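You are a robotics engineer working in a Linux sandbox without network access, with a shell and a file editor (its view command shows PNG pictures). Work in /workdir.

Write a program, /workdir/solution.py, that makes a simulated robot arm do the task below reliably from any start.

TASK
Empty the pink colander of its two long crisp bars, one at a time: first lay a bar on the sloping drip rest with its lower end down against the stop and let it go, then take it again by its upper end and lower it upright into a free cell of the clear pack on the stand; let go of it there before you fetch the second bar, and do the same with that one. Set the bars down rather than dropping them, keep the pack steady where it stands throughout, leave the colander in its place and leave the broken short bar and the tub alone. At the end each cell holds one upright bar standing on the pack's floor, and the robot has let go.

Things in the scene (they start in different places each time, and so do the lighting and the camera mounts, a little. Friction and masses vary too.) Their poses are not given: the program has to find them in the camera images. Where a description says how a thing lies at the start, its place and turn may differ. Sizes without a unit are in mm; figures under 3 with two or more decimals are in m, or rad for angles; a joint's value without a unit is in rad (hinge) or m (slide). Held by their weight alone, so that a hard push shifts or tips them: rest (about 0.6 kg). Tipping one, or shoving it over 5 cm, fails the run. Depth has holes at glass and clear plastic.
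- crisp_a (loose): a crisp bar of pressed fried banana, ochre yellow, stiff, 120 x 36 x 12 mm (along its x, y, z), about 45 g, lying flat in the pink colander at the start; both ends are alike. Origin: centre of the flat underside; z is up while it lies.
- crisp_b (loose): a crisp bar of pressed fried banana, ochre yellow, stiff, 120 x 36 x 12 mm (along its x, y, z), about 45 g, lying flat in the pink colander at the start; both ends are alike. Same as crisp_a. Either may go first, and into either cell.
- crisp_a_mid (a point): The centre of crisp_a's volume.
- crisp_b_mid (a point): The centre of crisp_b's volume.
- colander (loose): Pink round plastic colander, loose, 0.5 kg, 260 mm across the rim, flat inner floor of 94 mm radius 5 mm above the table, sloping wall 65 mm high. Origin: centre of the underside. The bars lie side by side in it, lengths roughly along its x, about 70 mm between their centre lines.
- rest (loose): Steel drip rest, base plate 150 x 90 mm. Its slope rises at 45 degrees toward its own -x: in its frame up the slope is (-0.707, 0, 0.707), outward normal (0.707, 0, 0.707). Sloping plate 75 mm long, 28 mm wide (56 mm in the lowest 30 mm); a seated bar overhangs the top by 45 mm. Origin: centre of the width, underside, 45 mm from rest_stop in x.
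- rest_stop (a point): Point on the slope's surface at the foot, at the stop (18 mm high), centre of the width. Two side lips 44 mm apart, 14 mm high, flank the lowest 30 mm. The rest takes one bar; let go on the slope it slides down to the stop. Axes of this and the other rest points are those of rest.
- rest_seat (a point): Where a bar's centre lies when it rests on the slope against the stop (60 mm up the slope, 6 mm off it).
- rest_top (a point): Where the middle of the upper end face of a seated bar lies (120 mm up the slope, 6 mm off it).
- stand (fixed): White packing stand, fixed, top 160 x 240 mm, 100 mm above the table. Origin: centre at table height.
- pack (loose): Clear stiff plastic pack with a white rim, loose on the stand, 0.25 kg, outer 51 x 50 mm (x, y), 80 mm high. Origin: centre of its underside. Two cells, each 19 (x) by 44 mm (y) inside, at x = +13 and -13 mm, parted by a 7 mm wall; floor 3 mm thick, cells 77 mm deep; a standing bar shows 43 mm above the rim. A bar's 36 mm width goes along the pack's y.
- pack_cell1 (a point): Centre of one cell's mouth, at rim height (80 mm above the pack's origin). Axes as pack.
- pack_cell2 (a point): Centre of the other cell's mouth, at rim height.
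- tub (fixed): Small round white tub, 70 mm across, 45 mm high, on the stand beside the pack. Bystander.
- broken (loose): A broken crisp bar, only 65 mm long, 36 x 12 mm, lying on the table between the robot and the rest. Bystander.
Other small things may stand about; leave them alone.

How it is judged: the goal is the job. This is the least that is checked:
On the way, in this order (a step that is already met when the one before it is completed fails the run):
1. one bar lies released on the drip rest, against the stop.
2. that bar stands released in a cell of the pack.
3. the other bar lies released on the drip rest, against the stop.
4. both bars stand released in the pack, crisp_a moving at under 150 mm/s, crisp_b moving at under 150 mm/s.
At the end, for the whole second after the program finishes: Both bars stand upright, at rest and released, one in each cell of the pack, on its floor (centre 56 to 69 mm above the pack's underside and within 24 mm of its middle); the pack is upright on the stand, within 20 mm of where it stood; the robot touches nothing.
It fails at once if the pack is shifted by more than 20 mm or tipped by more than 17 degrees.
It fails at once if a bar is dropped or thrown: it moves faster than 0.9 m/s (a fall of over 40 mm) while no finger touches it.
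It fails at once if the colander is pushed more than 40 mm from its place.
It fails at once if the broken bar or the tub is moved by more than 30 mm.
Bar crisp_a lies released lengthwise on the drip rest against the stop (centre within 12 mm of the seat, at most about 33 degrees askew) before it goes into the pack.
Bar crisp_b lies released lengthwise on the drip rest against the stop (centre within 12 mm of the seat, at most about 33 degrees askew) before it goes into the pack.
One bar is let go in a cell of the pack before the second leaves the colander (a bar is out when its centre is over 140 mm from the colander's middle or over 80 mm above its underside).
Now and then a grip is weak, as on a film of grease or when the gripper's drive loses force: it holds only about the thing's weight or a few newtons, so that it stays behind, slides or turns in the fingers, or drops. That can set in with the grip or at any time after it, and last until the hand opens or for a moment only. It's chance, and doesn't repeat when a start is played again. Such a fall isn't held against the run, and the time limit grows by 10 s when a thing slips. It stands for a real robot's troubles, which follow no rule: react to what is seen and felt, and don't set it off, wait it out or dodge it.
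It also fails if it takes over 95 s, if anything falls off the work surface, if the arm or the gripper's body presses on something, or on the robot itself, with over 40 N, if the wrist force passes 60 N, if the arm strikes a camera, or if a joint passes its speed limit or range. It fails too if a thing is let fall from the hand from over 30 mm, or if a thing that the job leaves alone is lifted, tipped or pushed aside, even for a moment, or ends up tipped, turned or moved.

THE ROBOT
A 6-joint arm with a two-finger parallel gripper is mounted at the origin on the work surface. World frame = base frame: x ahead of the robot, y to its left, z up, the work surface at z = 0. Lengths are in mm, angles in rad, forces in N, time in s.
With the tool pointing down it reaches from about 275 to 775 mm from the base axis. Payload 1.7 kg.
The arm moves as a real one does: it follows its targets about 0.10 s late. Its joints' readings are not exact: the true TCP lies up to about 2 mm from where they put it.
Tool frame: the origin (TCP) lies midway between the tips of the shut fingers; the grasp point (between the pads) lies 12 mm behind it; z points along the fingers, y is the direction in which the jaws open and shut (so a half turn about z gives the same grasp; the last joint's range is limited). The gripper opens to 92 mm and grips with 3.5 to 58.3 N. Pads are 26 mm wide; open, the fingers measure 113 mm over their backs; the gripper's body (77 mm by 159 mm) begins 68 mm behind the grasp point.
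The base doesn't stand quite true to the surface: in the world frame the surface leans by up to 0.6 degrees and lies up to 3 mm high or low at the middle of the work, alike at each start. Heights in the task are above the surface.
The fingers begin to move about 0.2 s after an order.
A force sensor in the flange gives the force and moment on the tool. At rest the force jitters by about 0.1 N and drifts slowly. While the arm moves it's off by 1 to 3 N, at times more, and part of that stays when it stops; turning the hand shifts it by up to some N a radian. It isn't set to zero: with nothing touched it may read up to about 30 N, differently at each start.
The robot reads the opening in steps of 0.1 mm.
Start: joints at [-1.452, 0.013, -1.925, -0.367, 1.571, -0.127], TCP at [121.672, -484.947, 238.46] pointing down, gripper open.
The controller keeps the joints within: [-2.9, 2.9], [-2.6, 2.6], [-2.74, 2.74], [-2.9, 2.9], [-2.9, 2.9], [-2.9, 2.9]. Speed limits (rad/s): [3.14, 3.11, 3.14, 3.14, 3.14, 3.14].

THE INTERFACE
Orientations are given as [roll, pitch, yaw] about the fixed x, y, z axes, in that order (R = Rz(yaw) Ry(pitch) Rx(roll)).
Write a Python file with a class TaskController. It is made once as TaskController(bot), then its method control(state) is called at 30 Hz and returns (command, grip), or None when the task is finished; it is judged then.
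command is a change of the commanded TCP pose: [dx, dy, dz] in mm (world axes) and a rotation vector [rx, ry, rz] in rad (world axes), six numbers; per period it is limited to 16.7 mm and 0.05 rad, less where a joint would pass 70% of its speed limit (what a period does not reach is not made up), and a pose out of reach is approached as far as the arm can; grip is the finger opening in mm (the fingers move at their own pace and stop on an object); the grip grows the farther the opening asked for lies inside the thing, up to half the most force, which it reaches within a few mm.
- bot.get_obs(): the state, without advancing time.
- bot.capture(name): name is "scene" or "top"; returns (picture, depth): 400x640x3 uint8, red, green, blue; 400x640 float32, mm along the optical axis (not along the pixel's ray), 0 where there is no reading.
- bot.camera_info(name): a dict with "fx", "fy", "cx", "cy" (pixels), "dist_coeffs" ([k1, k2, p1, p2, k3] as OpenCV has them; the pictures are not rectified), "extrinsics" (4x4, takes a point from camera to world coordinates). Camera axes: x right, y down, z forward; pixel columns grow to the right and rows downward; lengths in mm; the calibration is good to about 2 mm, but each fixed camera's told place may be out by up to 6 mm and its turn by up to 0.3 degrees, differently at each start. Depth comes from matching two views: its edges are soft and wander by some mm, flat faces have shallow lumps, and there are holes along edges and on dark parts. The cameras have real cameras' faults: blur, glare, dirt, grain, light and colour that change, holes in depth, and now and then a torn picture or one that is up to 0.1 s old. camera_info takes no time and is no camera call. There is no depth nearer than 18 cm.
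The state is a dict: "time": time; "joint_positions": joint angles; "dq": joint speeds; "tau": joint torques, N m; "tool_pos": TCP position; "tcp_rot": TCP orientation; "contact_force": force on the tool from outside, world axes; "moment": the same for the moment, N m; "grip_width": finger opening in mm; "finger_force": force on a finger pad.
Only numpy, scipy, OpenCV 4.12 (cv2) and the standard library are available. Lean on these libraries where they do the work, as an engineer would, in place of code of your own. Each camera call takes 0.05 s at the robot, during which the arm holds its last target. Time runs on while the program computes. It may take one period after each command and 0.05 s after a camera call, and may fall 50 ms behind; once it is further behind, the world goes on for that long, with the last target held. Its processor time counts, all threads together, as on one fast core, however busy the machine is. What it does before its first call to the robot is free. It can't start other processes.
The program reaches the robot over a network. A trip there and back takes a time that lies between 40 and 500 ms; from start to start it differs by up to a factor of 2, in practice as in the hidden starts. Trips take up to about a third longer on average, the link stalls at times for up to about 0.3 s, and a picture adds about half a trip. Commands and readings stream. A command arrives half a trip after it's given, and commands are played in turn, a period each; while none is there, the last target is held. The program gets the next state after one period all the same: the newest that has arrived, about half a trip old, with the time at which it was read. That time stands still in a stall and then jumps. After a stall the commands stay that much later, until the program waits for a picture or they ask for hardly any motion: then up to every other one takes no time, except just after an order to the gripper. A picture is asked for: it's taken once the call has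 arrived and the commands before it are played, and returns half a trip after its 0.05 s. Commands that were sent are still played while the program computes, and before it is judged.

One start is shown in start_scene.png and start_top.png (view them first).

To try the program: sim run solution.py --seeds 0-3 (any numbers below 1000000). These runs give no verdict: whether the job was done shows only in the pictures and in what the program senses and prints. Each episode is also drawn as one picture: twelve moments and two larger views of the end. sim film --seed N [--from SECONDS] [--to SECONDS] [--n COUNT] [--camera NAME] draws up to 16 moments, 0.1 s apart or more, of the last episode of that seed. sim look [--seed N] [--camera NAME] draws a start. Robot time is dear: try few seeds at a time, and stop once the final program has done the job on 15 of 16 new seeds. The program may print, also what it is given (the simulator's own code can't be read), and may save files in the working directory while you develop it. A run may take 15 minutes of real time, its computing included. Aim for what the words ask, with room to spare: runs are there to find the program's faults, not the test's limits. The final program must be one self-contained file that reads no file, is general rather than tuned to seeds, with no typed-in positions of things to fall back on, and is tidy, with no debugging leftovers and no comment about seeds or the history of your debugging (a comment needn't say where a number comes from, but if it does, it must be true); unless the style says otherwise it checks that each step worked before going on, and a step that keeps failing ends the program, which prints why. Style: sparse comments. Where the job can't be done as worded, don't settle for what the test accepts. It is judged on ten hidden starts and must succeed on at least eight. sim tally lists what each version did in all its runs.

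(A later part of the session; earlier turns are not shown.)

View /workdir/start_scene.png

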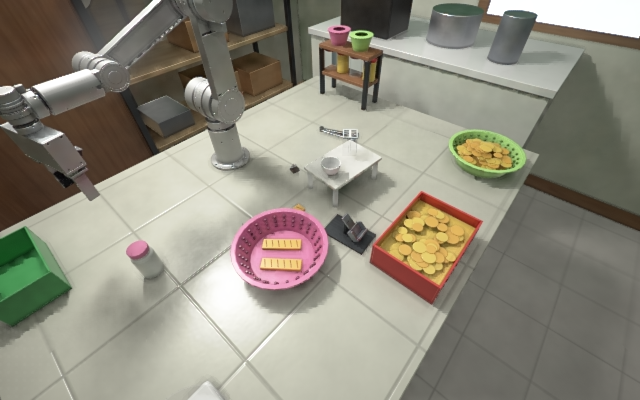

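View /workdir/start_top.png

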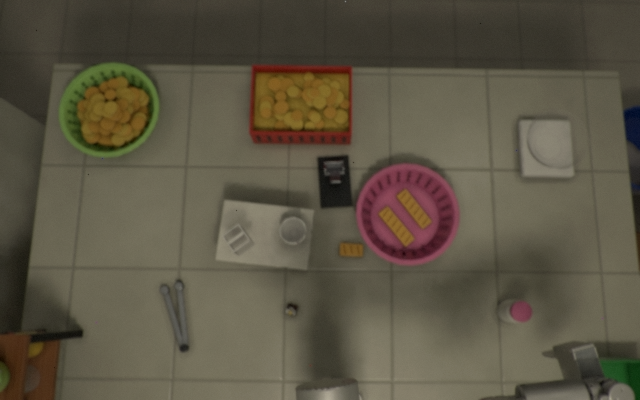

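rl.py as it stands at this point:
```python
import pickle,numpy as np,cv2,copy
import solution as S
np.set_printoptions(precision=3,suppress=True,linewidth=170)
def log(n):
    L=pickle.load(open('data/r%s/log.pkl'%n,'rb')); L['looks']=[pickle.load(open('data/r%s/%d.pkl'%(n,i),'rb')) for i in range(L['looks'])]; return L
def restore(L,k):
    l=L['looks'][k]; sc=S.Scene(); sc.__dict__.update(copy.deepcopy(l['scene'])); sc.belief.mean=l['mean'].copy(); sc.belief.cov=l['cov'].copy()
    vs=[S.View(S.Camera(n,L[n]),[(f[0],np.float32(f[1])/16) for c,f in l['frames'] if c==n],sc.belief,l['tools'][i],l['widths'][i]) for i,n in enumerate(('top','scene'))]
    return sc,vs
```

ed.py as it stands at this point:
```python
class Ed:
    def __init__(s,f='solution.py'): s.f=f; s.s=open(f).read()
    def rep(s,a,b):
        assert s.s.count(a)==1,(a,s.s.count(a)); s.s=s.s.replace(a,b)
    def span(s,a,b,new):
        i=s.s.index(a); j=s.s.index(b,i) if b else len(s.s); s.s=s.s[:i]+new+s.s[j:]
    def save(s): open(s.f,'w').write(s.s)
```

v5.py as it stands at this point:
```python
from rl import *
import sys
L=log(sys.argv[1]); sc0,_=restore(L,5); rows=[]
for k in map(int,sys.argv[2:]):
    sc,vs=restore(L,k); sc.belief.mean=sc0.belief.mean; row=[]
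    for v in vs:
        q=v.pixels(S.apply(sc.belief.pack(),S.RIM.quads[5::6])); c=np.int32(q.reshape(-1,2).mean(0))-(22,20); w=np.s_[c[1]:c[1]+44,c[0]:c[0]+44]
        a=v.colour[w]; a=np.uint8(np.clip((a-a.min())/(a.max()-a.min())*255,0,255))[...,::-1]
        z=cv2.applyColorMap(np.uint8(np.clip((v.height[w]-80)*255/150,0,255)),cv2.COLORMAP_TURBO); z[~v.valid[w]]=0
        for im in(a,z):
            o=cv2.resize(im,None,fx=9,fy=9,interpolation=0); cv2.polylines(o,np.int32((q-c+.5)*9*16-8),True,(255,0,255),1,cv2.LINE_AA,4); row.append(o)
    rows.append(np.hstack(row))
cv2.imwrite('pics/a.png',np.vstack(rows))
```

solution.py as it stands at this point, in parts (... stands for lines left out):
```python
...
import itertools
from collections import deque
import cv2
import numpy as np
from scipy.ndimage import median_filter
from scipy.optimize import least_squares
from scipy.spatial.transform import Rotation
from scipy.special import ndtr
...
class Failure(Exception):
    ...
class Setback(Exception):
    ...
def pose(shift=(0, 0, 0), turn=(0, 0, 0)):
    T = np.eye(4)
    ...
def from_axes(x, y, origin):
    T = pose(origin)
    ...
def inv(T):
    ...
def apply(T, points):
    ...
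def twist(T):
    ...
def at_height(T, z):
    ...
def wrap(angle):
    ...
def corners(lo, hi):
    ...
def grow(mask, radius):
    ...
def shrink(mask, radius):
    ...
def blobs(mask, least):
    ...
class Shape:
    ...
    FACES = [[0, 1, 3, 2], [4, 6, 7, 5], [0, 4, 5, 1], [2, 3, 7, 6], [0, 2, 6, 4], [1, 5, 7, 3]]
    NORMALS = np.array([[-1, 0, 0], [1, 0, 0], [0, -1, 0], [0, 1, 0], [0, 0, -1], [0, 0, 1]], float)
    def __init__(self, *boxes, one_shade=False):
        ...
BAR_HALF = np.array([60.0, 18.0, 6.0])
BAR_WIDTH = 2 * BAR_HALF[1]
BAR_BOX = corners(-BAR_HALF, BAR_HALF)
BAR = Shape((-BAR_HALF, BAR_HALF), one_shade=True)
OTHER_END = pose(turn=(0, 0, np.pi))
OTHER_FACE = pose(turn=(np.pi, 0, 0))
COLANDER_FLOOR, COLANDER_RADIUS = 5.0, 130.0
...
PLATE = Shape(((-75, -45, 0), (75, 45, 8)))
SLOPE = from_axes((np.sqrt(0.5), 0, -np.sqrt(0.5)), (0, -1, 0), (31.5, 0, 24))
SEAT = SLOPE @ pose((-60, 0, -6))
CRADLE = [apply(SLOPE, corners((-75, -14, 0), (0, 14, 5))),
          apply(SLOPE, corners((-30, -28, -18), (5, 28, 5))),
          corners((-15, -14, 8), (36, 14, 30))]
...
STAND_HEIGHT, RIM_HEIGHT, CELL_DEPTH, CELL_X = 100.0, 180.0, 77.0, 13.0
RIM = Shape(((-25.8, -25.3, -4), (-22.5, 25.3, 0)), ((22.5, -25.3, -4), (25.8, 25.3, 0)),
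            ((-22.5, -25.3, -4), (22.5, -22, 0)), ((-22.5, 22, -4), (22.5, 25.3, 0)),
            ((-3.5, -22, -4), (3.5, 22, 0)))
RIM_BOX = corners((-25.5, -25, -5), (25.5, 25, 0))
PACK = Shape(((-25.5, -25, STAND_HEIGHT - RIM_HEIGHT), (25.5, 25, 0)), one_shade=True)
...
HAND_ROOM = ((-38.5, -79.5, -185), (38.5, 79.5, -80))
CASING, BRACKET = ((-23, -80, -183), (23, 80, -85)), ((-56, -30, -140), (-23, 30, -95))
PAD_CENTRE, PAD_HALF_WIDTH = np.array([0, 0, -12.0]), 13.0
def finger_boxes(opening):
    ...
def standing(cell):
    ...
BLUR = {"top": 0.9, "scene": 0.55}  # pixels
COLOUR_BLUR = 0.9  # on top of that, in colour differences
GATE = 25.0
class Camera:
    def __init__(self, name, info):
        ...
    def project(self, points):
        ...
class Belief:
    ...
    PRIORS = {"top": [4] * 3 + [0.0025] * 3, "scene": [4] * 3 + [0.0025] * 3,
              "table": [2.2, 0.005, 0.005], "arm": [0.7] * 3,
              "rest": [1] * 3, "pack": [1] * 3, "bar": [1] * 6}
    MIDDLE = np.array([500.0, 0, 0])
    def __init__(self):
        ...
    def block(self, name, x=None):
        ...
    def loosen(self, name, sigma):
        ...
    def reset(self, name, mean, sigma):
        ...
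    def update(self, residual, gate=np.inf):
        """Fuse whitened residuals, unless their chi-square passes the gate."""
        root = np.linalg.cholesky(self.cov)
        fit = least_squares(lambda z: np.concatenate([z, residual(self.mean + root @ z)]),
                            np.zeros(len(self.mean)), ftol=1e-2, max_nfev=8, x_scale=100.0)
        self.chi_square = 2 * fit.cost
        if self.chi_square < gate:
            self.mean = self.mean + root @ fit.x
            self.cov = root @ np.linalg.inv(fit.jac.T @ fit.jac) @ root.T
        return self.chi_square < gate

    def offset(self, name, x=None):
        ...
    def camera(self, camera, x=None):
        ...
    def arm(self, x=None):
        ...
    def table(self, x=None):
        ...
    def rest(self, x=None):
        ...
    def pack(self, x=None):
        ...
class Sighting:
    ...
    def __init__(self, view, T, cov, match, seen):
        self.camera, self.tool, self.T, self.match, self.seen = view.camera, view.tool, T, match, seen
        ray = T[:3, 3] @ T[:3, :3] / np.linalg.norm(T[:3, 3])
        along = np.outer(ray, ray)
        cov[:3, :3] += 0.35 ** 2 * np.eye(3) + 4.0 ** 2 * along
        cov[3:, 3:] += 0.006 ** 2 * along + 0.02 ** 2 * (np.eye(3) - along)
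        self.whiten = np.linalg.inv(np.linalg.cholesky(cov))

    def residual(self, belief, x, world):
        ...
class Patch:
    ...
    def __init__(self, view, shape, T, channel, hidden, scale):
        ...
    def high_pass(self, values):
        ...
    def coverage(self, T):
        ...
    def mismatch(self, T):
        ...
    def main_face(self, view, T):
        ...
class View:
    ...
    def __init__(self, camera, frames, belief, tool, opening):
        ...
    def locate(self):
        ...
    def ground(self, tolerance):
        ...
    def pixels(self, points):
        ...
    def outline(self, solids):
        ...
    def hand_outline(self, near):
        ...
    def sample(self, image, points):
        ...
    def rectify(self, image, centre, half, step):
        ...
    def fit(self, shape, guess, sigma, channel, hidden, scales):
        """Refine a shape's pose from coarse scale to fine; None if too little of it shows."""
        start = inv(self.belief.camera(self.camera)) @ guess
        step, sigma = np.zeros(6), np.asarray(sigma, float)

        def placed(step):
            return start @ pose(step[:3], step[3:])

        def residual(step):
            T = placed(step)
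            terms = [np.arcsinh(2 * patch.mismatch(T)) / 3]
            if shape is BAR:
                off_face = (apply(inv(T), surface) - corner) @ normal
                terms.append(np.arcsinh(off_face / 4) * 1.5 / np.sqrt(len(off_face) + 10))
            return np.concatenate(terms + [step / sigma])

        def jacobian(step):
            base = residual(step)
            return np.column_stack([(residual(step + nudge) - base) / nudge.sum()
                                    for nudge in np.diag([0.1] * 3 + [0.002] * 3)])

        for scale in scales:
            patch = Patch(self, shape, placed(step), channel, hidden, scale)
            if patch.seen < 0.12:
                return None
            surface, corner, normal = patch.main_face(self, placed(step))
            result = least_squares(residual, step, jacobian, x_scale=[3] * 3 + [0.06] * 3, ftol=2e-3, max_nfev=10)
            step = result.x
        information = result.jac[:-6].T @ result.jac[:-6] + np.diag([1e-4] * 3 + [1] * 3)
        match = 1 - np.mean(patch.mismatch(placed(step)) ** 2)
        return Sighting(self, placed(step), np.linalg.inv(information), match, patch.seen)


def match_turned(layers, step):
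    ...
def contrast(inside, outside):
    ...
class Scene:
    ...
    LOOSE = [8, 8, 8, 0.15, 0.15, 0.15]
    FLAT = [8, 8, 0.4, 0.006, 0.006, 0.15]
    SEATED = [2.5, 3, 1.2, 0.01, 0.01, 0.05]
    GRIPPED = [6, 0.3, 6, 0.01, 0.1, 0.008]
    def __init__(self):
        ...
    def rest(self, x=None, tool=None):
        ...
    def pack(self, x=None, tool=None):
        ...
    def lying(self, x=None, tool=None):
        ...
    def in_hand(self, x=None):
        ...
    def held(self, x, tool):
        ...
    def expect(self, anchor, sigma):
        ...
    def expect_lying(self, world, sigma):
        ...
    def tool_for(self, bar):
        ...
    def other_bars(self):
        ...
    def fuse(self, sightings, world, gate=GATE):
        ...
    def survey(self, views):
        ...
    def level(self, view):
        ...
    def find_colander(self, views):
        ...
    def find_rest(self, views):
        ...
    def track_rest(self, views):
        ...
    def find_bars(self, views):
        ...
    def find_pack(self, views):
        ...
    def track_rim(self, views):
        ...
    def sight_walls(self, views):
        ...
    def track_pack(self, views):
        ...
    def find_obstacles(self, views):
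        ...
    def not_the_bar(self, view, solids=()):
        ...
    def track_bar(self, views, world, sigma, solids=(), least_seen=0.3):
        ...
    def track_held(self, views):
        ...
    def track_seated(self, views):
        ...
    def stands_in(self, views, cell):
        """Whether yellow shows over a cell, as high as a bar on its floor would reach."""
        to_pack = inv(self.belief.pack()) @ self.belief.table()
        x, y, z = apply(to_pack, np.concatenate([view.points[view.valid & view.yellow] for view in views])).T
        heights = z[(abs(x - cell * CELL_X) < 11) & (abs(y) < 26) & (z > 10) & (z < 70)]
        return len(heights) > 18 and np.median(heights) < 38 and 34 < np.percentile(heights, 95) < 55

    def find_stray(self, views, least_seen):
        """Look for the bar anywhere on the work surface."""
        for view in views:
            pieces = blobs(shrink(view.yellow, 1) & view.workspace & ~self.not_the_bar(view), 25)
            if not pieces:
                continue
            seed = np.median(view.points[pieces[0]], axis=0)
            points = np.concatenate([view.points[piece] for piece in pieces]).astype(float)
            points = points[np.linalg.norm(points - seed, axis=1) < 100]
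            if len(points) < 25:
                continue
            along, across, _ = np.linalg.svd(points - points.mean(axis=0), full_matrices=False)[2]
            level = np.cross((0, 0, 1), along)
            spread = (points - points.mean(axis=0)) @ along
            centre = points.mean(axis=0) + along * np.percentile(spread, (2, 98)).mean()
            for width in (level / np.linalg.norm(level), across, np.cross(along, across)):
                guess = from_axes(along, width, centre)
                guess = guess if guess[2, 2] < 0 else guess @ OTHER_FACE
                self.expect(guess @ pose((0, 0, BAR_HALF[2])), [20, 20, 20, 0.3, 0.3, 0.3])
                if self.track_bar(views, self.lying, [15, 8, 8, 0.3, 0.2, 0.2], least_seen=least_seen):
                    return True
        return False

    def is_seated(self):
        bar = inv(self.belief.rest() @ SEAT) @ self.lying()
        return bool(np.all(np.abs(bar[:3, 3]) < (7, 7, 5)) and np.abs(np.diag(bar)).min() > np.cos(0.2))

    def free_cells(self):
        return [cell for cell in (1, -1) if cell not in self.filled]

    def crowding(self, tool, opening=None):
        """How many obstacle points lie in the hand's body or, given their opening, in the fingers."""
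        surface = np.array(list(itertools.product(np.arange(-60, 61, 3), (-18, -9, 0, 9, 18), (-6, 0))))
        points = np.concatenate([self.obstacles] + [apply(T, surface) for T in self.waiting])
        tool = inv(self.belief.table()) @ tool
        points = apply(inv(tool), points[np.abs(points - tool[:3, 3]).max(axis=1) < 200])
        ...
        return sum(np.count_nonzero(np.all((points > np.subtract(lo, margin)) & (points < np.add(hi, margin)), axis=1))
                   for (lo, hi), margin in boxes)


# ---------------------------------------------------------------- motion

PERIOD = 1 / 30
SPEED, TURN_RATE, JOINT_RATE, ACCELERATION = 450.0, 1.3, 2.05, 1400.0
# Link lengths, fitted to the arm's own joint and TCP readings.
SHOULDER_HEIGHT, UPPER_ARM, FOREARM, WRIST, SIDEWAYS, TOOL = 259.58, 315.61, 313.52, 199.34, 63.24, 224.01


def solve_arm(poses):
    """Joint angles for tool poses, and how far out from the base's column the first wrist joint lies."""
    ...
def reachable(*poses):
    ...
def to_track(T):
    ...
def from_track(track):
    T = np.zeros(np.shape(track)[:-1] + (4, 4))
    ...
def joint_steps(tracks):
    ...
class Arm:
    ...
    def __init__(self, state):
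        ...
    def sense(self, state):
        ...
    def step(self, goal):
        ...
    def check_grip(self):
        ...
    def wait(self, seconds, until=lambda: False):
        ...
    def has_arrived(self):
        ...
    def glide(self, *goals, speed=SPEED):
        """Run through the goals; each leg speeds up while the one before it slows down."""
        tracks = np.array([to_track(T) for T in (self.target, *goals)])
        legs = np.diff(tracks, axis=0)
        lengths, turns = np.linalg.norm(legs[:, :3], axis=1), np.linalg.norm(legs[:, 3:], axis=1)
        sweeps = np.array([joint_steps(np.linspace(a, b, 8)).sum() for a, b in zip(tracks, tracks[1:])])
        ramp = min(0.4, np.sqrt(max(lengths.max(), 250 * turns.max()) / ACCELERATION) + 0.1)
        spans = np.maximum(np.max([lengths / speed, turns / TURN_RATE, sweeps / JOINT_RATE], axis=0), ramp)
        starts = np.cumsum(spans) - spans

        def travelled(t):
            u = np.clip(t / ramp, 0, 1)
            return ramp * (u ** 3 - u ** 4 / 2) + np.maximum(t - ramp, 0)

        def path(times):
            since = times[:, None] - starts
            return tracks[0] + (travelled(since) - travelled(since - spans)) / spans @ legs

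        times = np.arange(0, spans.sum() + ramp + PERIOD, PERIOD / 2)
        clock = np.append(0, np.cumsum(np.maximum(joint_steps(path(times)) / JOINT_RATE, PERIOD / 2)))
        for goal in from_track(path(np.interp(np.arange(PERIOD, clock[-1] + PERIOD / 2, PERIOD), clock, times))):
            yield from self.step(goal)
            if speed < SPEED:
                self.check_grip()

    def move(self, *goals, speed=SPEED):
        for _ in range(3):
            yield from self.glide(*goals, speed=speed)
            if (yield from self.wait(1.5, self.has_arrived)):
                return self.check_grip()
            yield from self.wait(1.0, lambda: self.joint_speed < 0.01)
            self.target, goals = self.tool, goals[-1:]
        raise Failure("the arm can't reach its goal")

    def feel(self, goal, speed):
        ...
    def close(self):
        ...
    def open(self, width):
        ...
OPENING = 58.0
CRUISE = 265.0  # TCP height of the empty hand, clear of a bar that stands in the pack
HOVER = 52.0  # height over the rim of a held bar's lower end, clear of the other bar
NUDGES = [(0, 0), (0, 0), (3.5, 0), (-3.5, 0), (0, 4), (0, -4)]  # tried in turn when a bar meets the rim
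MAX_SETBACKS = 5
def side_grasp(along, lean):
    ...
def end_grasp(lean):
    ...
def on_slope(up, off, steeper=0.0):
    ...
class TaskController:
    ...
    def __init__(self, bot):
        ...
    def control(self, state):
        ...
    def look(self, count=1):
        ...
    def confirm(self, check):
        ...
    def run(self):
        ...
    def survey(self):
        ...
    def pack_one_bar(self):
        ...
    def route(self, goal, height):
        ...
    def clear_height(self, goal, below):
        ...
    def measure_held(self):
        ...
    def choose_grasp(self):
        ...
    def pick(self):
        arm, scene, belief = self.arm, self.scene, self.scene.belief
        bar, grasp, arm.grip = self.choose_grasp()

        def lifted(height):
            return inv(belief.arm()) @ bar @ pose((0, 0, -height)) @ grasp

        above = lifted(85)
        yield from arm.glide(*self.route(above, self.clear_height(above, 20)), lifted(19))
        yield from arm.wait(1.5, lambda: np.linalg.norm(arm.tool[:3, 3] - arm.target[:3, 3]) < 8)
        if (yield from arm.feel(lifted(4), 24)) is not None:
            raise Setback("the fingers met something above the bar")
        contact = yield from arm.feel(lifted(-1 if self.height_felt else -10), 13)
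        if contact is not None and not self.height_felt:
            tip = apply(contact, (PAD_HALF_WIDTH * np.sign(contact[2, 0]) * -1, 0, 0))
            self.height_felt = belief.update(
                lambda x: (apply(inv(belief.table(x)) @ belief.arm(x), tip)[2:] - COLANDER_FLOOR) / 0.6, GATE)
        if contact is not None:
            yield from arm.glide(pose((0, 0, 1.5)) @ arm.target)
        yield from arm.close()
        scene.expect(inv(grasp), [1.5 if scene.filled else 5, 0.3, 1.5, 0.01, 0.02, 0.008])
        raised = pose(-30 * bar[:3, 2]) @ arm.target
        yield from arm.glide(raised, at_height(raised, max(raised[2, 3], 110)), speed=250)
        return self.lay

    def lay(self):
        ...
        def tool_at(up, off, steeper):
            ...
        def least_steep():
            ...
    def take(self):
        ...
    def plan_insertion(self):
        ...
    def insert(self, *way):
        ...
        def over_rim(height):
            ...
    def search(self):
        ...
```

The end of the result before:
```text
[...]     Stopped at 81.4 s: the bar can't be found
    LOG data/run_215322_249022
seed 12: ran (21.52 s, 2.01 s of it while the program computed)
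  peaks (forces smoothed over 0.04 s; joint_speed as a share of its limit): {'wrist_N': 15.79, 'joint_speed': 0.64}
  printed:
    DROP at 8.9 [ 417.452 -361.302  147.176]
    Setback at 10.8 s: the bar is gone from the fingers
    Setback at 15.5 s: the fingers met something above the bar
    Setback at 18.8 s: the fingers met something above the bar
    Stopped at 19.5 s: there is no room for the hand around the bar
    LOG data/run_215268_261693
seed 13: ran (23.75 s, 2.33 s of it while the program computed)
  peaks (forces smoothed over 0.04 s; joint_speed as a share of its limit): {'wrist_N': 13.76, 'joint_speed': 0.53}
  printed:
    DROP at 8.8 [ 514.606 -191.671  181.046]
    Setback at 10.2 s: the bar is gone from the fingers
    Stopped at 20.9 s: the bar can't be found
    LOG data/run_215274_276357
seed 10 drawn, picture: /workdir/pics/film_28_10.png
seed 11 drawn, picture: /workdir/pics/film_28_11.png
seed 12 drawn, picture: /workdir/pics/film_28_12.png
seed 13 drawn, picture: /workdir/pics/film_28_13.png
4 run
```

```bash
cd /workdir; cat > sv.py <<'E'
from rl import *
import sys
rows=[]
for arg in sys.argv[1:]:
    n,ks=arg.split(':'); L=log(n); cams={c:S.Camera(c,L[c]) for c in('top','scene')}
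    for k in map(int,ks.split(',')):
        sc,vs=restore(L,k); v=vs[0]
        b=S.blobs(v.yellow&v.workspace&~sc.not_the_bar(v),15) or S.blobs(vs[1].yellow&vs[1].workspace&~sc.not_the_bar(vs[1]),15)
        if not S.blobs(v.yellow&v.workspace&~sc.not_the_bar(v),15): v=vs[1]
        p=np.median(v.points[b[0]],0) if b else np.array([520,0,0.])
        for v in vs:
            c=np.clip(np.int32(v.pixels(p[None].astype(float))[0])-60,0,(520,280)); w=np.s_[c[1]:c[1]+120,c[0]:c[0]+120]
            o=cv2.resize(np.uint8(np.clip(v.colour[w]*150,0,255))[...,::-1],None,fx=3.5,fy=3.5,interpolation=cv2.INTER_CUBIC)
            f=[x for x in L['fits'] if x[0]==k and x[1]==v.camera.name and x[2]=='bar']
            if f:
                T=f[-1][3]; m=np.einsum("fk,fk->f", S.inv(T)[:3, 3] - S.BAR.quads[:, 0], S.BAR.normals) > 0
                cv2.polylines(o,np.int32((v.camera.project(S.apply(T,S.BAR.quads[m]))-c+.5)*3.5*16-8),True,(255,0,0),1,cv2.LINE_AA,4)
            cv2.putText(o,'s%s k%d t%.1f'%(n,k,L['looks'][k]['t']),(3,14),0,.5,(255,255,0),1); rows.append(o)
while len(rows)%4: rows.append(0*rows[0])
cv2.imwrite('pics/a.png',np.vstack([np.hstack(rows[i:i+4]) for i in range(0,len(rows),4)]))
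E
for s in 10 11 12 13; do echo "#### $s"; python3 show.py $s e | cut -c1-120| awk '/== search/{p=1} /== (take|lay|insert)/{p=0} p' | grep -vE 'walls|plate|None$|match (0.[0-3]|-)' | head -62; done
```

```text
#### 10
10.75 == search
11.38 glide [523.55, -44.16, 187.41, 0.15, 0.0, -0.51] 1
12.47 look 1
12.47   fit bar top match 0.98 seen 1.00 d [-0.321  0.436 -0.339 -0.061 -0.008  0.01 ]
12.47   fit bar scene match 0.96 seen 0.93 d [ 0.904  1.628 -0.666 -0.248 -0.058  0.022]
12.47   chi 3.4 bar [-0.481  0.849 -1.441 -0.165 -0.049  0.019] arm [-0.002 -0.002  0.468] pack [ 548.211 -282.27     1.
12.47 == pick
12.47 glide [468.14, 278.03, 25.71, -0.73, 0.17, -0.24] 3
15.64 feel from t=15.54 5.0 -0.54 [470.464 279.223  11.487]
15.64 glide [470.2, 279.39, 13.37, -0.73, 0.17, -0.24] 1
16.44 == search
16.88 glide [470.2, 279.39, 43.37, -0.73, 0.17, -0.24] 1
17.85 look 2
17.85   fit bar top match 0.95 seen 0.53 d [18.005  1.101  3.032 -0.004 -0.073  0.029]
17.85   fit bar scene match 0.92 seen 0.78 d [ 6.513  2.431  4.093 -0.262 -0.186  0.021]
17.85   chi 12.1 bar [16.186  4.1   10.109 -0.131 -0.297  0.085] arm [-0.002 -0.002  0.469] pack [ 548.33  -282.519    1
17.85 == pick
17.85 glide [474.44, 285.0, 23.81, -0.78, 0.12, -0.22] 3
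20.18 feel from t=20.07 5.0 -0.58 [475.99  286.      9.511]
20.18 glide [475.82, 286.09, 11.4, -0.78, 0.12, -0.22] 1
21.01 glide [472.87, 283.77, 110.0, -0.78, 0.12, -0.22] 2
39.36 == search
39.79 glide [522.84, -43.56, 187.5, 0.15, 0.0, -0.51] 1
40.77 look 9
40.77   fit bar top match 0.97 seen 1.00 d [-0.602  3.148  1.977 -0.009  0.002  0.002]
40.77   fit bar scene match 0.97 seen 0.79 d [-1.555  3.086  1.594 -0.003 -0.001  0.007]
40.77   chi 1.7 bar [-0.826  2.729  0.106 -0.    -0.001  0.003] arm [ 0.097 -0.018  0.562] pack [ 547.612 -281.719    1.
40.77 == pick
40.77 glide [429.58, 228.77, 25.78, -0.74, 0.01, -0.2] 3
44.56 glide [429.5, 228.75, 110.0, -0.74, 0.01, -0.2] 2
60.75 == search
61.22 glide [543.43, -270.24, 345.14, -1.18, 0.01, -0.01] 1
62.22 look 14
62.22   fit bar top match 0.97 seen 0.91 d [ 3.312 -2.966 -2.421 -0.321  0.031 -0.04 ]
62.22   fit bar scene match 0.95 seen 1.00 d [ 0.399 -1.558  3.517  0.374 -0.114 -0.021]
62.22   chi 146.0 bar [0. 0. 0. 0. 0. 0.] arm [-0.853 -0.068  0.849] pack [ 549.373 -281.36     1.96 ]
62.22   fit bar top match 0.97 seen 0.91 d [ 3.33  -1.391 -1.77   0.037  0.014 -0.047]
62.22   fit bar scene match 0.95 seen 1.00 d [ 0.377 -0.335  3.762  0.253 -0.114 -0.014]
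62.22   chi 12.9 bar [ 2.318 -2.491 -2.145  0.232 -0.044 -0.055] arm [-0.821 -0.049  0.825] pack [ 549.487 -281.345    1
62.22 == pick
62.22 glide [732.56, -242.83, 21.87, -1.92, 0.36, -0.41] 3
65.10 feel from t=64.51 15.0 8.86 [ 735.349 -245.211   13.711]
65.10 == search
65.10 glide [735.3, -243.91, 43.94, -1.92, 0.36, -0.41] 1
66.33 look 15
66.33   fit bar top match 0.95 seen 0.67 d [-11.464  -2.037   0.644  -0.356   0.147   0.061]
66.33   fit bar scene match 0.93 seen 0.70 d [-12.257  -3.493   2.942   0.391   0.07    0.048]
66.33   chi 133.9 bar [0. 0. 0. 0. 0. 0.] arm [-0.821 -0.049  0.825] pack [ 549.487 -281.345    1.96 ]
66.33   fit bar top match 0.95 seen 0.67 d [-11.548  -3.7    -0.513  -0.073   0.139   0.085]
66.33   fit bar scene match 0.93 seen 0.72 d [-12.898  -4.673   0.826  -0.314   0.101   0.09 ]
66.33   chi 13.7 bar [-12.214  -4.431  -0.067  -0.213   0.097   0.084] arm [-0.822 -0.058  0.826] pack [ 549.518 -281.34
66.33 == pick
#### 11
12.13 == search
12.82 glide [553.66, -129.39, 187.65, -0.35, 0.0, -0.5] 1
13.79 look 3
13.79   fit bar top match 0.98 seen 1.00 d [-11.146  -2.271  -0.361   0.034   0.092   0.089]
13.79   fit bar scene match 0.96 seen 1.00 d [-9.673  1.902  0.215  0.369  0.069  0.075]
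13.79   chi 30.1 bar [0. 0. 0. 0. 0. 0.] arm [-0.    -0.     0.156] pack [ 338.993 -307.51    -1.686]
13.79   fit bar top match 0.97 seen 1.00 d [-10.502  -4.861   0.27   -0.293  -0.09    0.018]
13.79   fit bar scene match 0.96 seen 1.00 d [-9.626 -1.875 -1.741  0.092 -0.     0.106]
13.79   chi 54.0 bar [0. 0. 0. 0. 0. 0.] arm [-0.    -0.     0.156] pack [ 338.993 -307.51    -1.686]
13.79   fit bar top match 0.96 seen 1.00 d [-10.225   3.726  -2.399  -0.46   -0.013   0.127]
13.79   fit bar scene match 0.95 seen 1.00 d [-9.733  2.149 -5.414  0.489  0.08  -0.063]
13.79   chi 342.4 bar [0. 0. 0. 0. 0. 0.] arm [-0.    -0.     0.156] pack [ 338.993 -307.51    -1.686]
13.79   fit bar top match 0.98 seen 1.00 d [12.392  1.746  2.294 -0.033 -0.035  0.084]
13.79   fit bar scene match 0.96 seen 1.00 d [10.9   -1.519  1.093 -0.371 -0.002  0.084]
13.79   chi 28.9 bar [0. 0. 0. 0. 0. 0.] arm [-0.    -0.     0.156] pack [ 338.993 -307.51    -1.686]
13.79   fit bar top match 0.98 seen 1.00 d [12.389  1.674  2.296 -0.024 -0.036  0.084]
13.79   fit bar scene match 0.96 seen 1.00 d [10.9   -1.571  1.06  -0.363 -0.002  0.084]
13.79   chi 28.8 bar [0. 0. 0. 0. 0. 0.] arm [-0.    -0.     0.156] pack [ 338.993 -307.51    -1.686]
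13.79   fit bar top match 0.96 seen 1.00 d [10.775  4.255 -7.742  0.595 -0.031 -0.19 ]
13.79   fit bar scene match 0.95 seen 1.00 d [10.808  7.056 -4.824 -0.35   0.066  0.027]
13.79   chi 343.5 bar [0. 0. 0. 0. 0. 0.] arm [-0.    -0.     0.156] pack [ 338.993 -307.51    -1.686]
13.79 glide [374.38, 190.37, 285.0, 0.47, -0.0, 0.0] 2
16.90 look 4
16.90   chi 0.0 bar [0. 0. 0. 0. 0. 0.] arm [-0.    -0.     0.156] pack [ 338.992 -307.509   -1.686]
16.90   chi 0.3 bar [0. 0. 0. 0. 0. 0.] arm [-0.    -0.     0.156] pack [ 338.925 -307.493   -1.686]
16.90   chi 1.3 bar [0. 0. 0. 0. 0. 0.] arm [-0.    -0.     0.155] pack [ 338.502 -307.238   -1.68 ]
16.90   fit bar top match 0.98 seen 1.00 d [-11.759  -3.674  -0.404   0.037   0.039   0.099]
16.90   fit bar scene match 0.96 seen 1.00 d [-10.24    0.098   0.78    0.368   0.01    0.089]
16.90   chi 28.7 bar [0. 0. 0. 0. 0. 0.] arm [-0.    -0.     0.155] pack [ 338.502 -307.238   -1.68 ]
16.90   fit bar top match 0.98 seen 1.00 d [-11.777  -3.61   -0.283   0.022   0.04    0.099]
16.90   fit bar scene match 0.96 seen 1.00 d [-10.241   0.217   0.807   0.353   0.011   0.089]
16.90   chi 28.5 bar [0. 0. 0. 0. 0. 0.] arm [-0.    -0.     0.155] pack [ 338.502 -307.238   -1.68 ]
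16.90   fit bar top match 0.96 seen 1.00 d [-10.192  -2.005  -9.747  -0.605   0.02   -0.2  ]
16.90   fit bar scene match 0.95 seen 1.00 d [-10.107  -4.899  -7.074   0.34   -0.066   0.043]
16.90   chi 348.9 bar [0. 0. 0. 0. 0. 0.] arm [-0.    -0.     0.155] pack [ 338.502 -307.238   -1.68 ]
16.90   fit bar top match 0.98 seen 1.00 d [12.533  1.524  1.908 -0.038 -0.038  0.091]
16.90   fit bar scene match 0.96 seen 1.00 d [10.898 -1.524  1.202 -0.373  0.001  0.086]
16.90   chi 27.6 bar [0. 0. 0. 0. 0. 0.] arm [-0.    -0.     0.155] pack [ 338.502 -307.238   -1.68 ]
16.90   fit bar top match 0.98 seen 1.00 d [12.537  1.372  1.958 -0.019 -0.038  0.09 ]
16.90   fit bar scene match 0.96 seen 1.00 d [10.898 -1.664  1.153 -0.352  0.     0.087]
16.90   chi 27.5 bar [0. 0. 0. 0. 0. 0.] arm [-0.    -0.     0.155] pack [ 338.502 -307.238   -1.68 ]
16.90   fit bar top match 0.96 seen 1.00 d [10.951  4.217 -7.518  0.611 -0.025 -0.195]
16.90   fit bar scene match 0.95 seen 1.00 d [10.814  7.086 -4.764 -0.336  0.067  0.028]
16.90   chi 343.7 bar [0. 0. 0. 0. 0. 0.] arm [-0.    -0.     0.155] pack [ 338.502 -307.238   -1.68 ]
16.90 glide [179.36, -379.78, 285.0, -1.13, -0.0, 0.0] 2
20.32 look 5
20.32   chi 0.0 bar [0. 0. 0. 0. 0. 0.] arm [-0.    -0.     0.155] pack [ 338.5   -307.237   -1.68 ]
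20.32   chi 0.8 bar [0. 0. 0. 0. 0. 0.] arm [-0.    -0.     0.154] pack [ 338.559 -307.364   -1.679]
20.32   chi 1.2 bar [0. 0. 0. 0. 0. 0.] arm [-0.    -0.     0.152] pack [ 337.871 -307.243   -1.678]
20.32   fit bar top match 0.98 seen 1.00 d [-10.546  -2.519  -1.476   0.051   0.071   0.176]
20.32   fit bar scene match 0.96 seen 1.00 d [-9.862  0.924 -0.049  0.366  0.035  0.16 ]
20.32   chi 25.7 bar [0. 0. 0. 0. 0. 0.] arm [-0.    -0.     0.152] pack [ 337.871 -307.243   -1.678]
20.32   fit bar top match 0.98 seen 1.00 d [-10.542  -2.55   -1.521   0.059   0.07    0.177]
20.32   fit bar scene match 0.96 seen 1.00 d [-9.865  0.841 -0.094  0.376  0.033  0.161]
20.32   chi 26.1 bar [0. 0. 0. 0. 0. 0.] arm [-0.    -0.     0.152] pack [ 337.871 -307.243   -1.678]
20.32   fit bar top match 0.96 seen 1.00 d [-9.469  3.737 -2.692 -0.594  0.079  0.167]
20.32   fit bar scene match 0.95 seen 1.00 d [-9.502  1.427 -4.514  0.363  0.162 -0.03 ]
20.32   chi 339.6 bar [0. 0. 0. 0. 0. 0.] arm [-0.    -0.     0.152] pack [ 337.871 -307.243   -1.678]
20.32   fit bar top match 0.98 seen 1.00 d [11.79   1.158  1.406 -0.053 -0.062  0.095]
20.32   fit bar scene match 0.96 seen 1.00 d [10.832 -1.312  0.953 -0.372 -0.001  0.088]
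20.32   chi 24.6 bar [10.663  1.093 -2.377 -0.308 -0.036  0.073] arm [-0.    -0.     0.148] pack [ 337.766 -307.324   -1
20.32 == pick
#### 12
10.77 == search
11.20 glide [512.05, 62.98, 186.74, -0.14, 0.0, -0.5] 1
12.17 look 1
12.17   fit bar top match 0.97 seen 0.95 d [-0.482 -2.06  -1.262  0.2   -0.003  0.016]
12.17   fit bar scene match 0.94 seen 0.93 d [ 0.948  0.115  0.113  0.233 -0.105  0.049]
12.17   chi 6.4 bar [-0.409 -1.443 -2.623  0.223 -0.056  0.01 ] arm [-0.    -0.     0.022] pack [473.09 392.28  -3.13]
12.17 == pick
12.17 glide [401.04, -350.93, 22.54, 0.6, -0.22, -0.21] 3
15.48 feel from t=14.75 15.0 11.93 [ 402.539 -354.064   11.077]
15.48 == search
15.48 glide [402.6, -352.97, 41.3, 0.6, -0.22, -0.21] 1
16.39 look 2
16.39   fit bar top match 0.97 seen 0.74 d [ 3.097 -2.601  0.136  0.215 -0.037  0.01 ]
16.39   fit bar scene match 0.91 seen 0.79 d [ 5.566 -0.832 -0.372  0.247 -0.093 -0.011]
16.39   chi 3.8 bar [ 4.045 -1.719 -2.341  0.231 -0.103 -0.006] arm [-0.    -0.     0.018] pack [473.126 392.278  -3.13 
16.39 == pick
16.39 glide [402.82, -352.98, 23.07, 0.62, -0.23, -0.2] 3
18.82 feel from t=18.09 15.0 12.29 [ 404.992 -355.512   11.233]
18.82 == search
18.82 glide [404.43, -355.18, 41.5, 0.62, -0.23, -0.2] 1
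19.73 look 3
19.73   fit bar top match 0.96 seen 0.73 d [ 2.886 -2.942  0.483  0.225 -0.031  0.011]
19.73   fit bar scene match 0.91 seen 0.77 d [ 5.282 -0.903 -2.283  0.247 -0.066 -0.004]
19.73   chi 4.1 bar [ 3.904 -1.519 -3.412  0.233 -0.076  0.001] arm [-0.    -0.     0.014] pack [473.159 392.276  -3.13 
19.73 == pick
#### 13
10.16 == search
10.62 glide [586.16, -74.25, 187.48, -0.41, 0.0, -0.5] 1
11.74 look 1
11.74   fit bar top match 0.81 seen 0.39 d [-0.608  3.441 -1.602  0.329 -0.197  0.282]
11.74 glide [352.69, 228.06, 285.0, 0.57, -0.0, 0.0] 2
14.75 look 2
14.75   chi 0.0 bar [0. 0. 0. 0. 0. 0.] arm [-0.001 -0.001  0.249] pack [554.431 224.322   0.047]
14.75   chi 2.6 bar [0. 0. 0. 0. 0. 0.] arm [-0.001 -0.001  0.252] pack [554.435 224.302   0.047]
14.75   chi 0.7 bar [0. 0. 0. 0. 0. 0.] arm [-0.001 -0.001  0.251] pack [554.317 224.545   0.048]
14.75 glide [217.66, -359.2, 285.0, -1.03, -0.0, -0.0] 2
17.97 look 3
17.97   chi 0.0 bar [0. 0. 0. 0. 0. 0.] arm [-0.001 -0.001  0.251] pack [554.316 224.544   0.048]
17.97   chi 1.3 bar [0. 0. 0. 0. 0. 0.] arm [-0.001 -0.001  0.253] pack [554.299 224.515   0.047]
17.97   chi 2.6 bar [0. 0. 0. 0. 0. 0.] arm [-0.001 -0.001  0.252] pack [554.069 224.314   0.055]
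17.97 glide [162.31, 387.37, 285.0, 1.17, -0.0, -0.0] 2
21.92 look 4
21.92   chi 0.0 bar [0. 0. 0. 0. 0. 0.] arm [-0.001 -0.001  0.252] pack [554.069 224.314   0.055]
21.92   chi 1.1 bar [0. 0. 0. 0. 0. 0.] arm [-0.001 -0.001  0.253] pack [554.057 224.29    0.055]
21.92   chi 1.7 bar [0. 0. 0. 0. 0. 0.] arm [-0.001 -0.001  0.252] pack [553.879 224.309   0.058]
```

```bash
cd /workdir; python3 sv.py 10:1,14 11:3,5 12:1,3 13:1,3
```

View /workdir/pics/a.png

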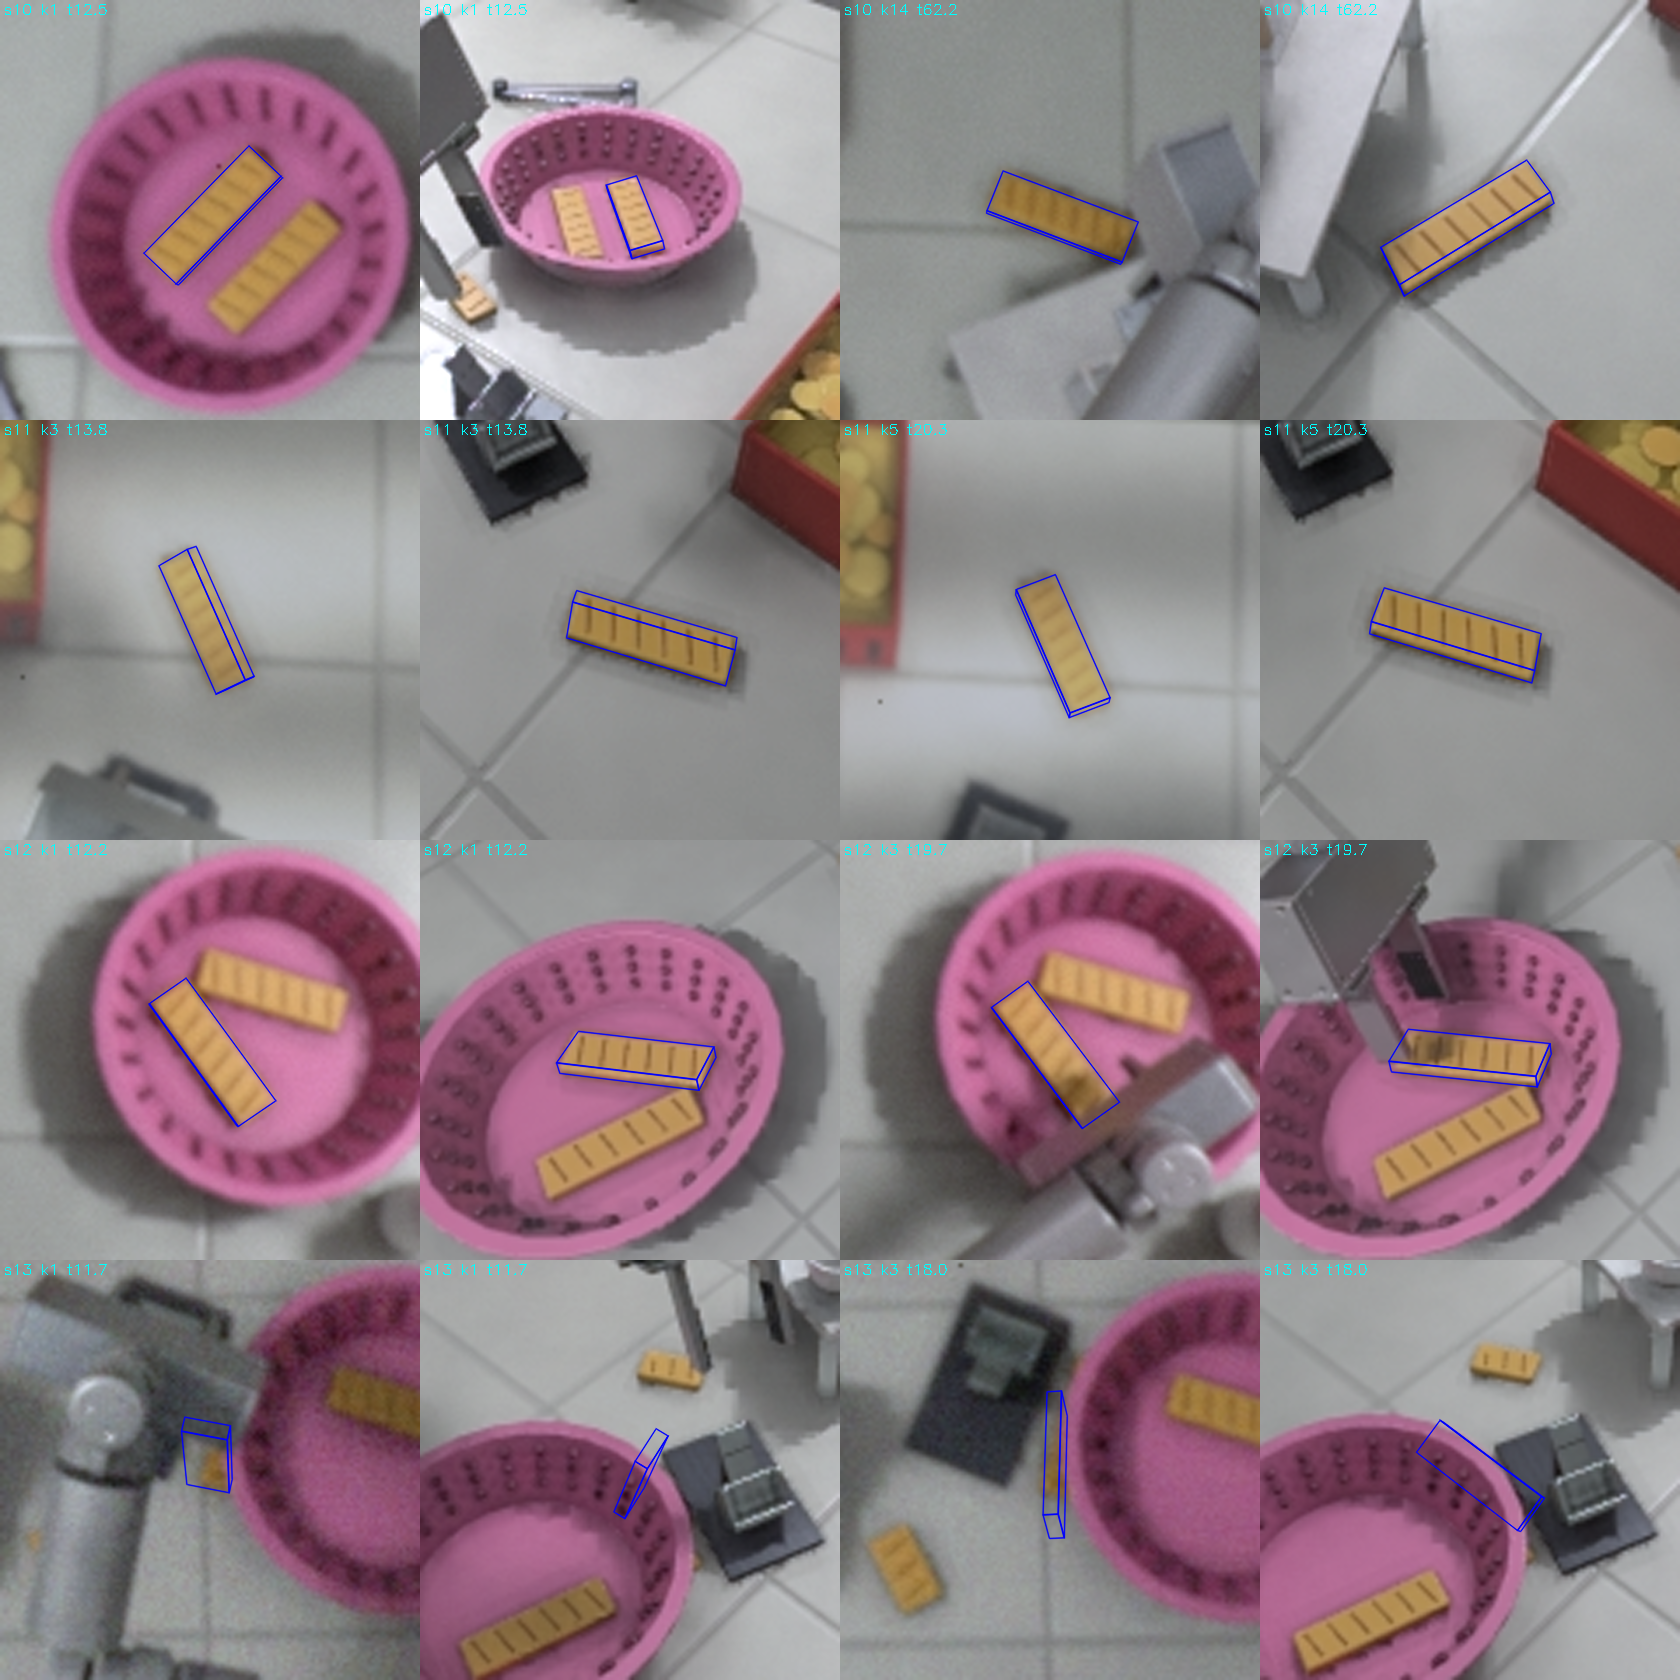

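```bash
cd /workdir; python3 - <<'E'
from ed import Ed
e=Ed()
e.span("    def find_stray","    def is_seated",'''    def find_stray(self, views, least_seen):
        """Look for the bar anywhere on the work surface."""
        for view in views:
            pieces = blobs(shrink(view.yellow, 2) & view.workspace & ~self.not_the_bar(view), 20)
            clouds = [view.points[piece].astype(float) for piece in pieces]
            near = [cloud for cloud in clouds if np.linalg.norm(cloud.mean(axis=0) - clouds[0].mean(axis=0)) < 100]
            for cloud in clouds[:1] + ([np.concatenate(near)] if len(near) > 1 else []):
                for guess, sigma in self.stray_guesses(cloud):
                    self.expect(guess, sigma)
                    if self.track_bar(views, self.lying, sigma, least_seen=least_seen):
                        return True
        return False

    @staticmethod
    def stray_guesses(points):
        """Poses for a bar whose upper face holds these points: flat on a surface, leaning, or on its edge."""
        middle = points.mean(axis=0)
        along, across, _ = np.linalg.svd(points - middle, full_matrices=False)[2]
        middle += along * np.percentile((points - middle) @ along, (2, 98)).mean()
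        level = np.cross((0, 0, 1), along) / np.hypot(*along[:2])
        flat = from_axes(np.cross(level, (0, 0, 1)), -level, middle)
        support = min((0, COLANDER_FLOOR, STAND_HEIGHT), key=lambda z: abs(middle[2] - 11 - z))
        if abs(along[2]) < 0.12 and abs(middle[2] - 11 - support) < 6:
            yield at_height(flat, support + BAR_HALF[2]), [15, 8, 1, 0.006, 0.006, 0.2]
        for width in ([across] if abs(across[2]) > 0.2 else []) + [level]:
            guess = from_axes(along, width, middle)
            guess = guess if guess[2, 2] < 0 else guess @ OTHER_FACE
            yield guess @ pose((0, 0, BAR_HALF[2])), [15, 8, 8, 0.04, 0.2, 0.2]
        yield flat @ pose((0, 0, 12), (np.pi / 2, 0, 0)), [15, 10, 10, 0.04, 0.2, 0.1]

''')
e.rep("""        cov[3:, 3:] += 0.006 ** 2 * along + 0.02 ** 2 * (np.eye(3) - along)
""","""        cov[3:, 3:] += 0.006 ** 2 * along + 0.02 ** 2 * (np.eye(3) - along)
""")
e.rep("""        match = 1 - np.mean(patch.mismatch(placed(step)) ** 2)
        return Sighting(self, placed(step), np.linalg.inv(information), match, patch.seen)
""","""        cov = np.linalg.inv(information)
        if shape is BAR:
            cov[3, 3] += 0.15 ** 2  # shading biases the roll of so narrow an outline
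        return Sighting(self, placed(step), cov, 1 - np.mean(patch.mismatch(placed(step)) ** 2), patch.seen)
""")
e.rep("""        if (yield from arm.feel(lifted(4), 24)) is not None:
            raise Setback("the fingers met something above the bar")
        contact = yield from arm.feel(lifted(-1 if self.height_felt else -10), 13)
""","""        contact = yield from arm.feel(lifted(4), 24)
        if contact is None:
            contact = yield from arm.feel(lifted(-1 if self.height_felt else -10), 13)
        elif np.linalg.norm(contact[:3, 3] - lifted(0)[:3, 3]) > 7:
            raise Setback("the fingers met something above the bar")
""")
e.rep("SPEED, TURN_RATE, JOINT_RATE, ACCELERATION = 450.0,","SPEED, CARRY_SPEED, TURN_RATE, JOINT_RATE, ACCELERATION = 450.0, 300.0,")
e.rep("""        ramp = min(0.4,""","""        speed = min(speed, CARRY_SPEED if self.holding else SPEED)
        ramp = min(0.4,""")
e.rep("            if speed < SPEED:\n                self.check_grip()","            self.check_grip()")
e.save()
E
cat > t8.py <<'E'
from rl import *
import sys,time
for arg in sys.argv[1:]:
    n,ks=arg.split(':'); L=log(n)
    for k in map(int,ks.split(',')):
        sc,vs=restore(L,k); t=time.process_time(); ok=sc.find_stray(vs,0.9); T=S.inv(sc.belief.table())@sc.lying()
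        print(n,k,ok,T[:3,3],T[2,:3],'chi %.1f'%getattr(sc.belief,'chi_square',-1),'%.2fs'%(time.process_time()-t))
E
python3 t8.py 10:1,2,9,14,15 11:3,4,5 12:1,2,3 13:1,3
```

```text
10 1 True [478.53  273.266  10.459] [-0.001  0.    -1.   ] chi 2.1 0.06s
10 2 True [484.664 278.188   7.482] [ 0.034 -0.362 -0.932] chi 12.1 0.06s
10 9 True [ 549.123 -291.984  206.574] [ 0.974  0.106 -0.201] chi 1.2 0.13s
10 14 True [ 730.231 -268.491    5.701] [ 0.001 -0.    -1.   ] chi 5.9 0.17s
10 15 True [ 729.968 -268.131    5.492] [ 0.  0. -1.] chi 4.9 0.14s
11 3 True [ 751.94  -182.898    6.95 ] [ 0. -0. -1.] chi 8.9 0.11s
11 4 True [ 751.904 -182.826    6.952] [ 0. -0. -1.] chi 8.4 0.14s
11 5 True [ 752.246 -182.5      7.047] [ 0. -0. -1.] chi 9.2 0.14s
12 1 True [ 436.691 -331.45    10.498] [-0. -0. -1.] chi 3.3 0.08s
12 2 True [ 438.153 -333.12    10.608] [ 0. -0. -1.] chi 2.9 0.07s
12 3 True [ 439.084 -334.594    8.032] [-0.  0. -1.] chi 11.6 0.05s
13 1 False [ 499.862 -117.749   12.063] [ 0. -1. -0.] chi -1.0 0.16s
13 3 False [ 499.207 -117.638    0.435] [-0. -1. -0.] chi -1.0 0.26s
```

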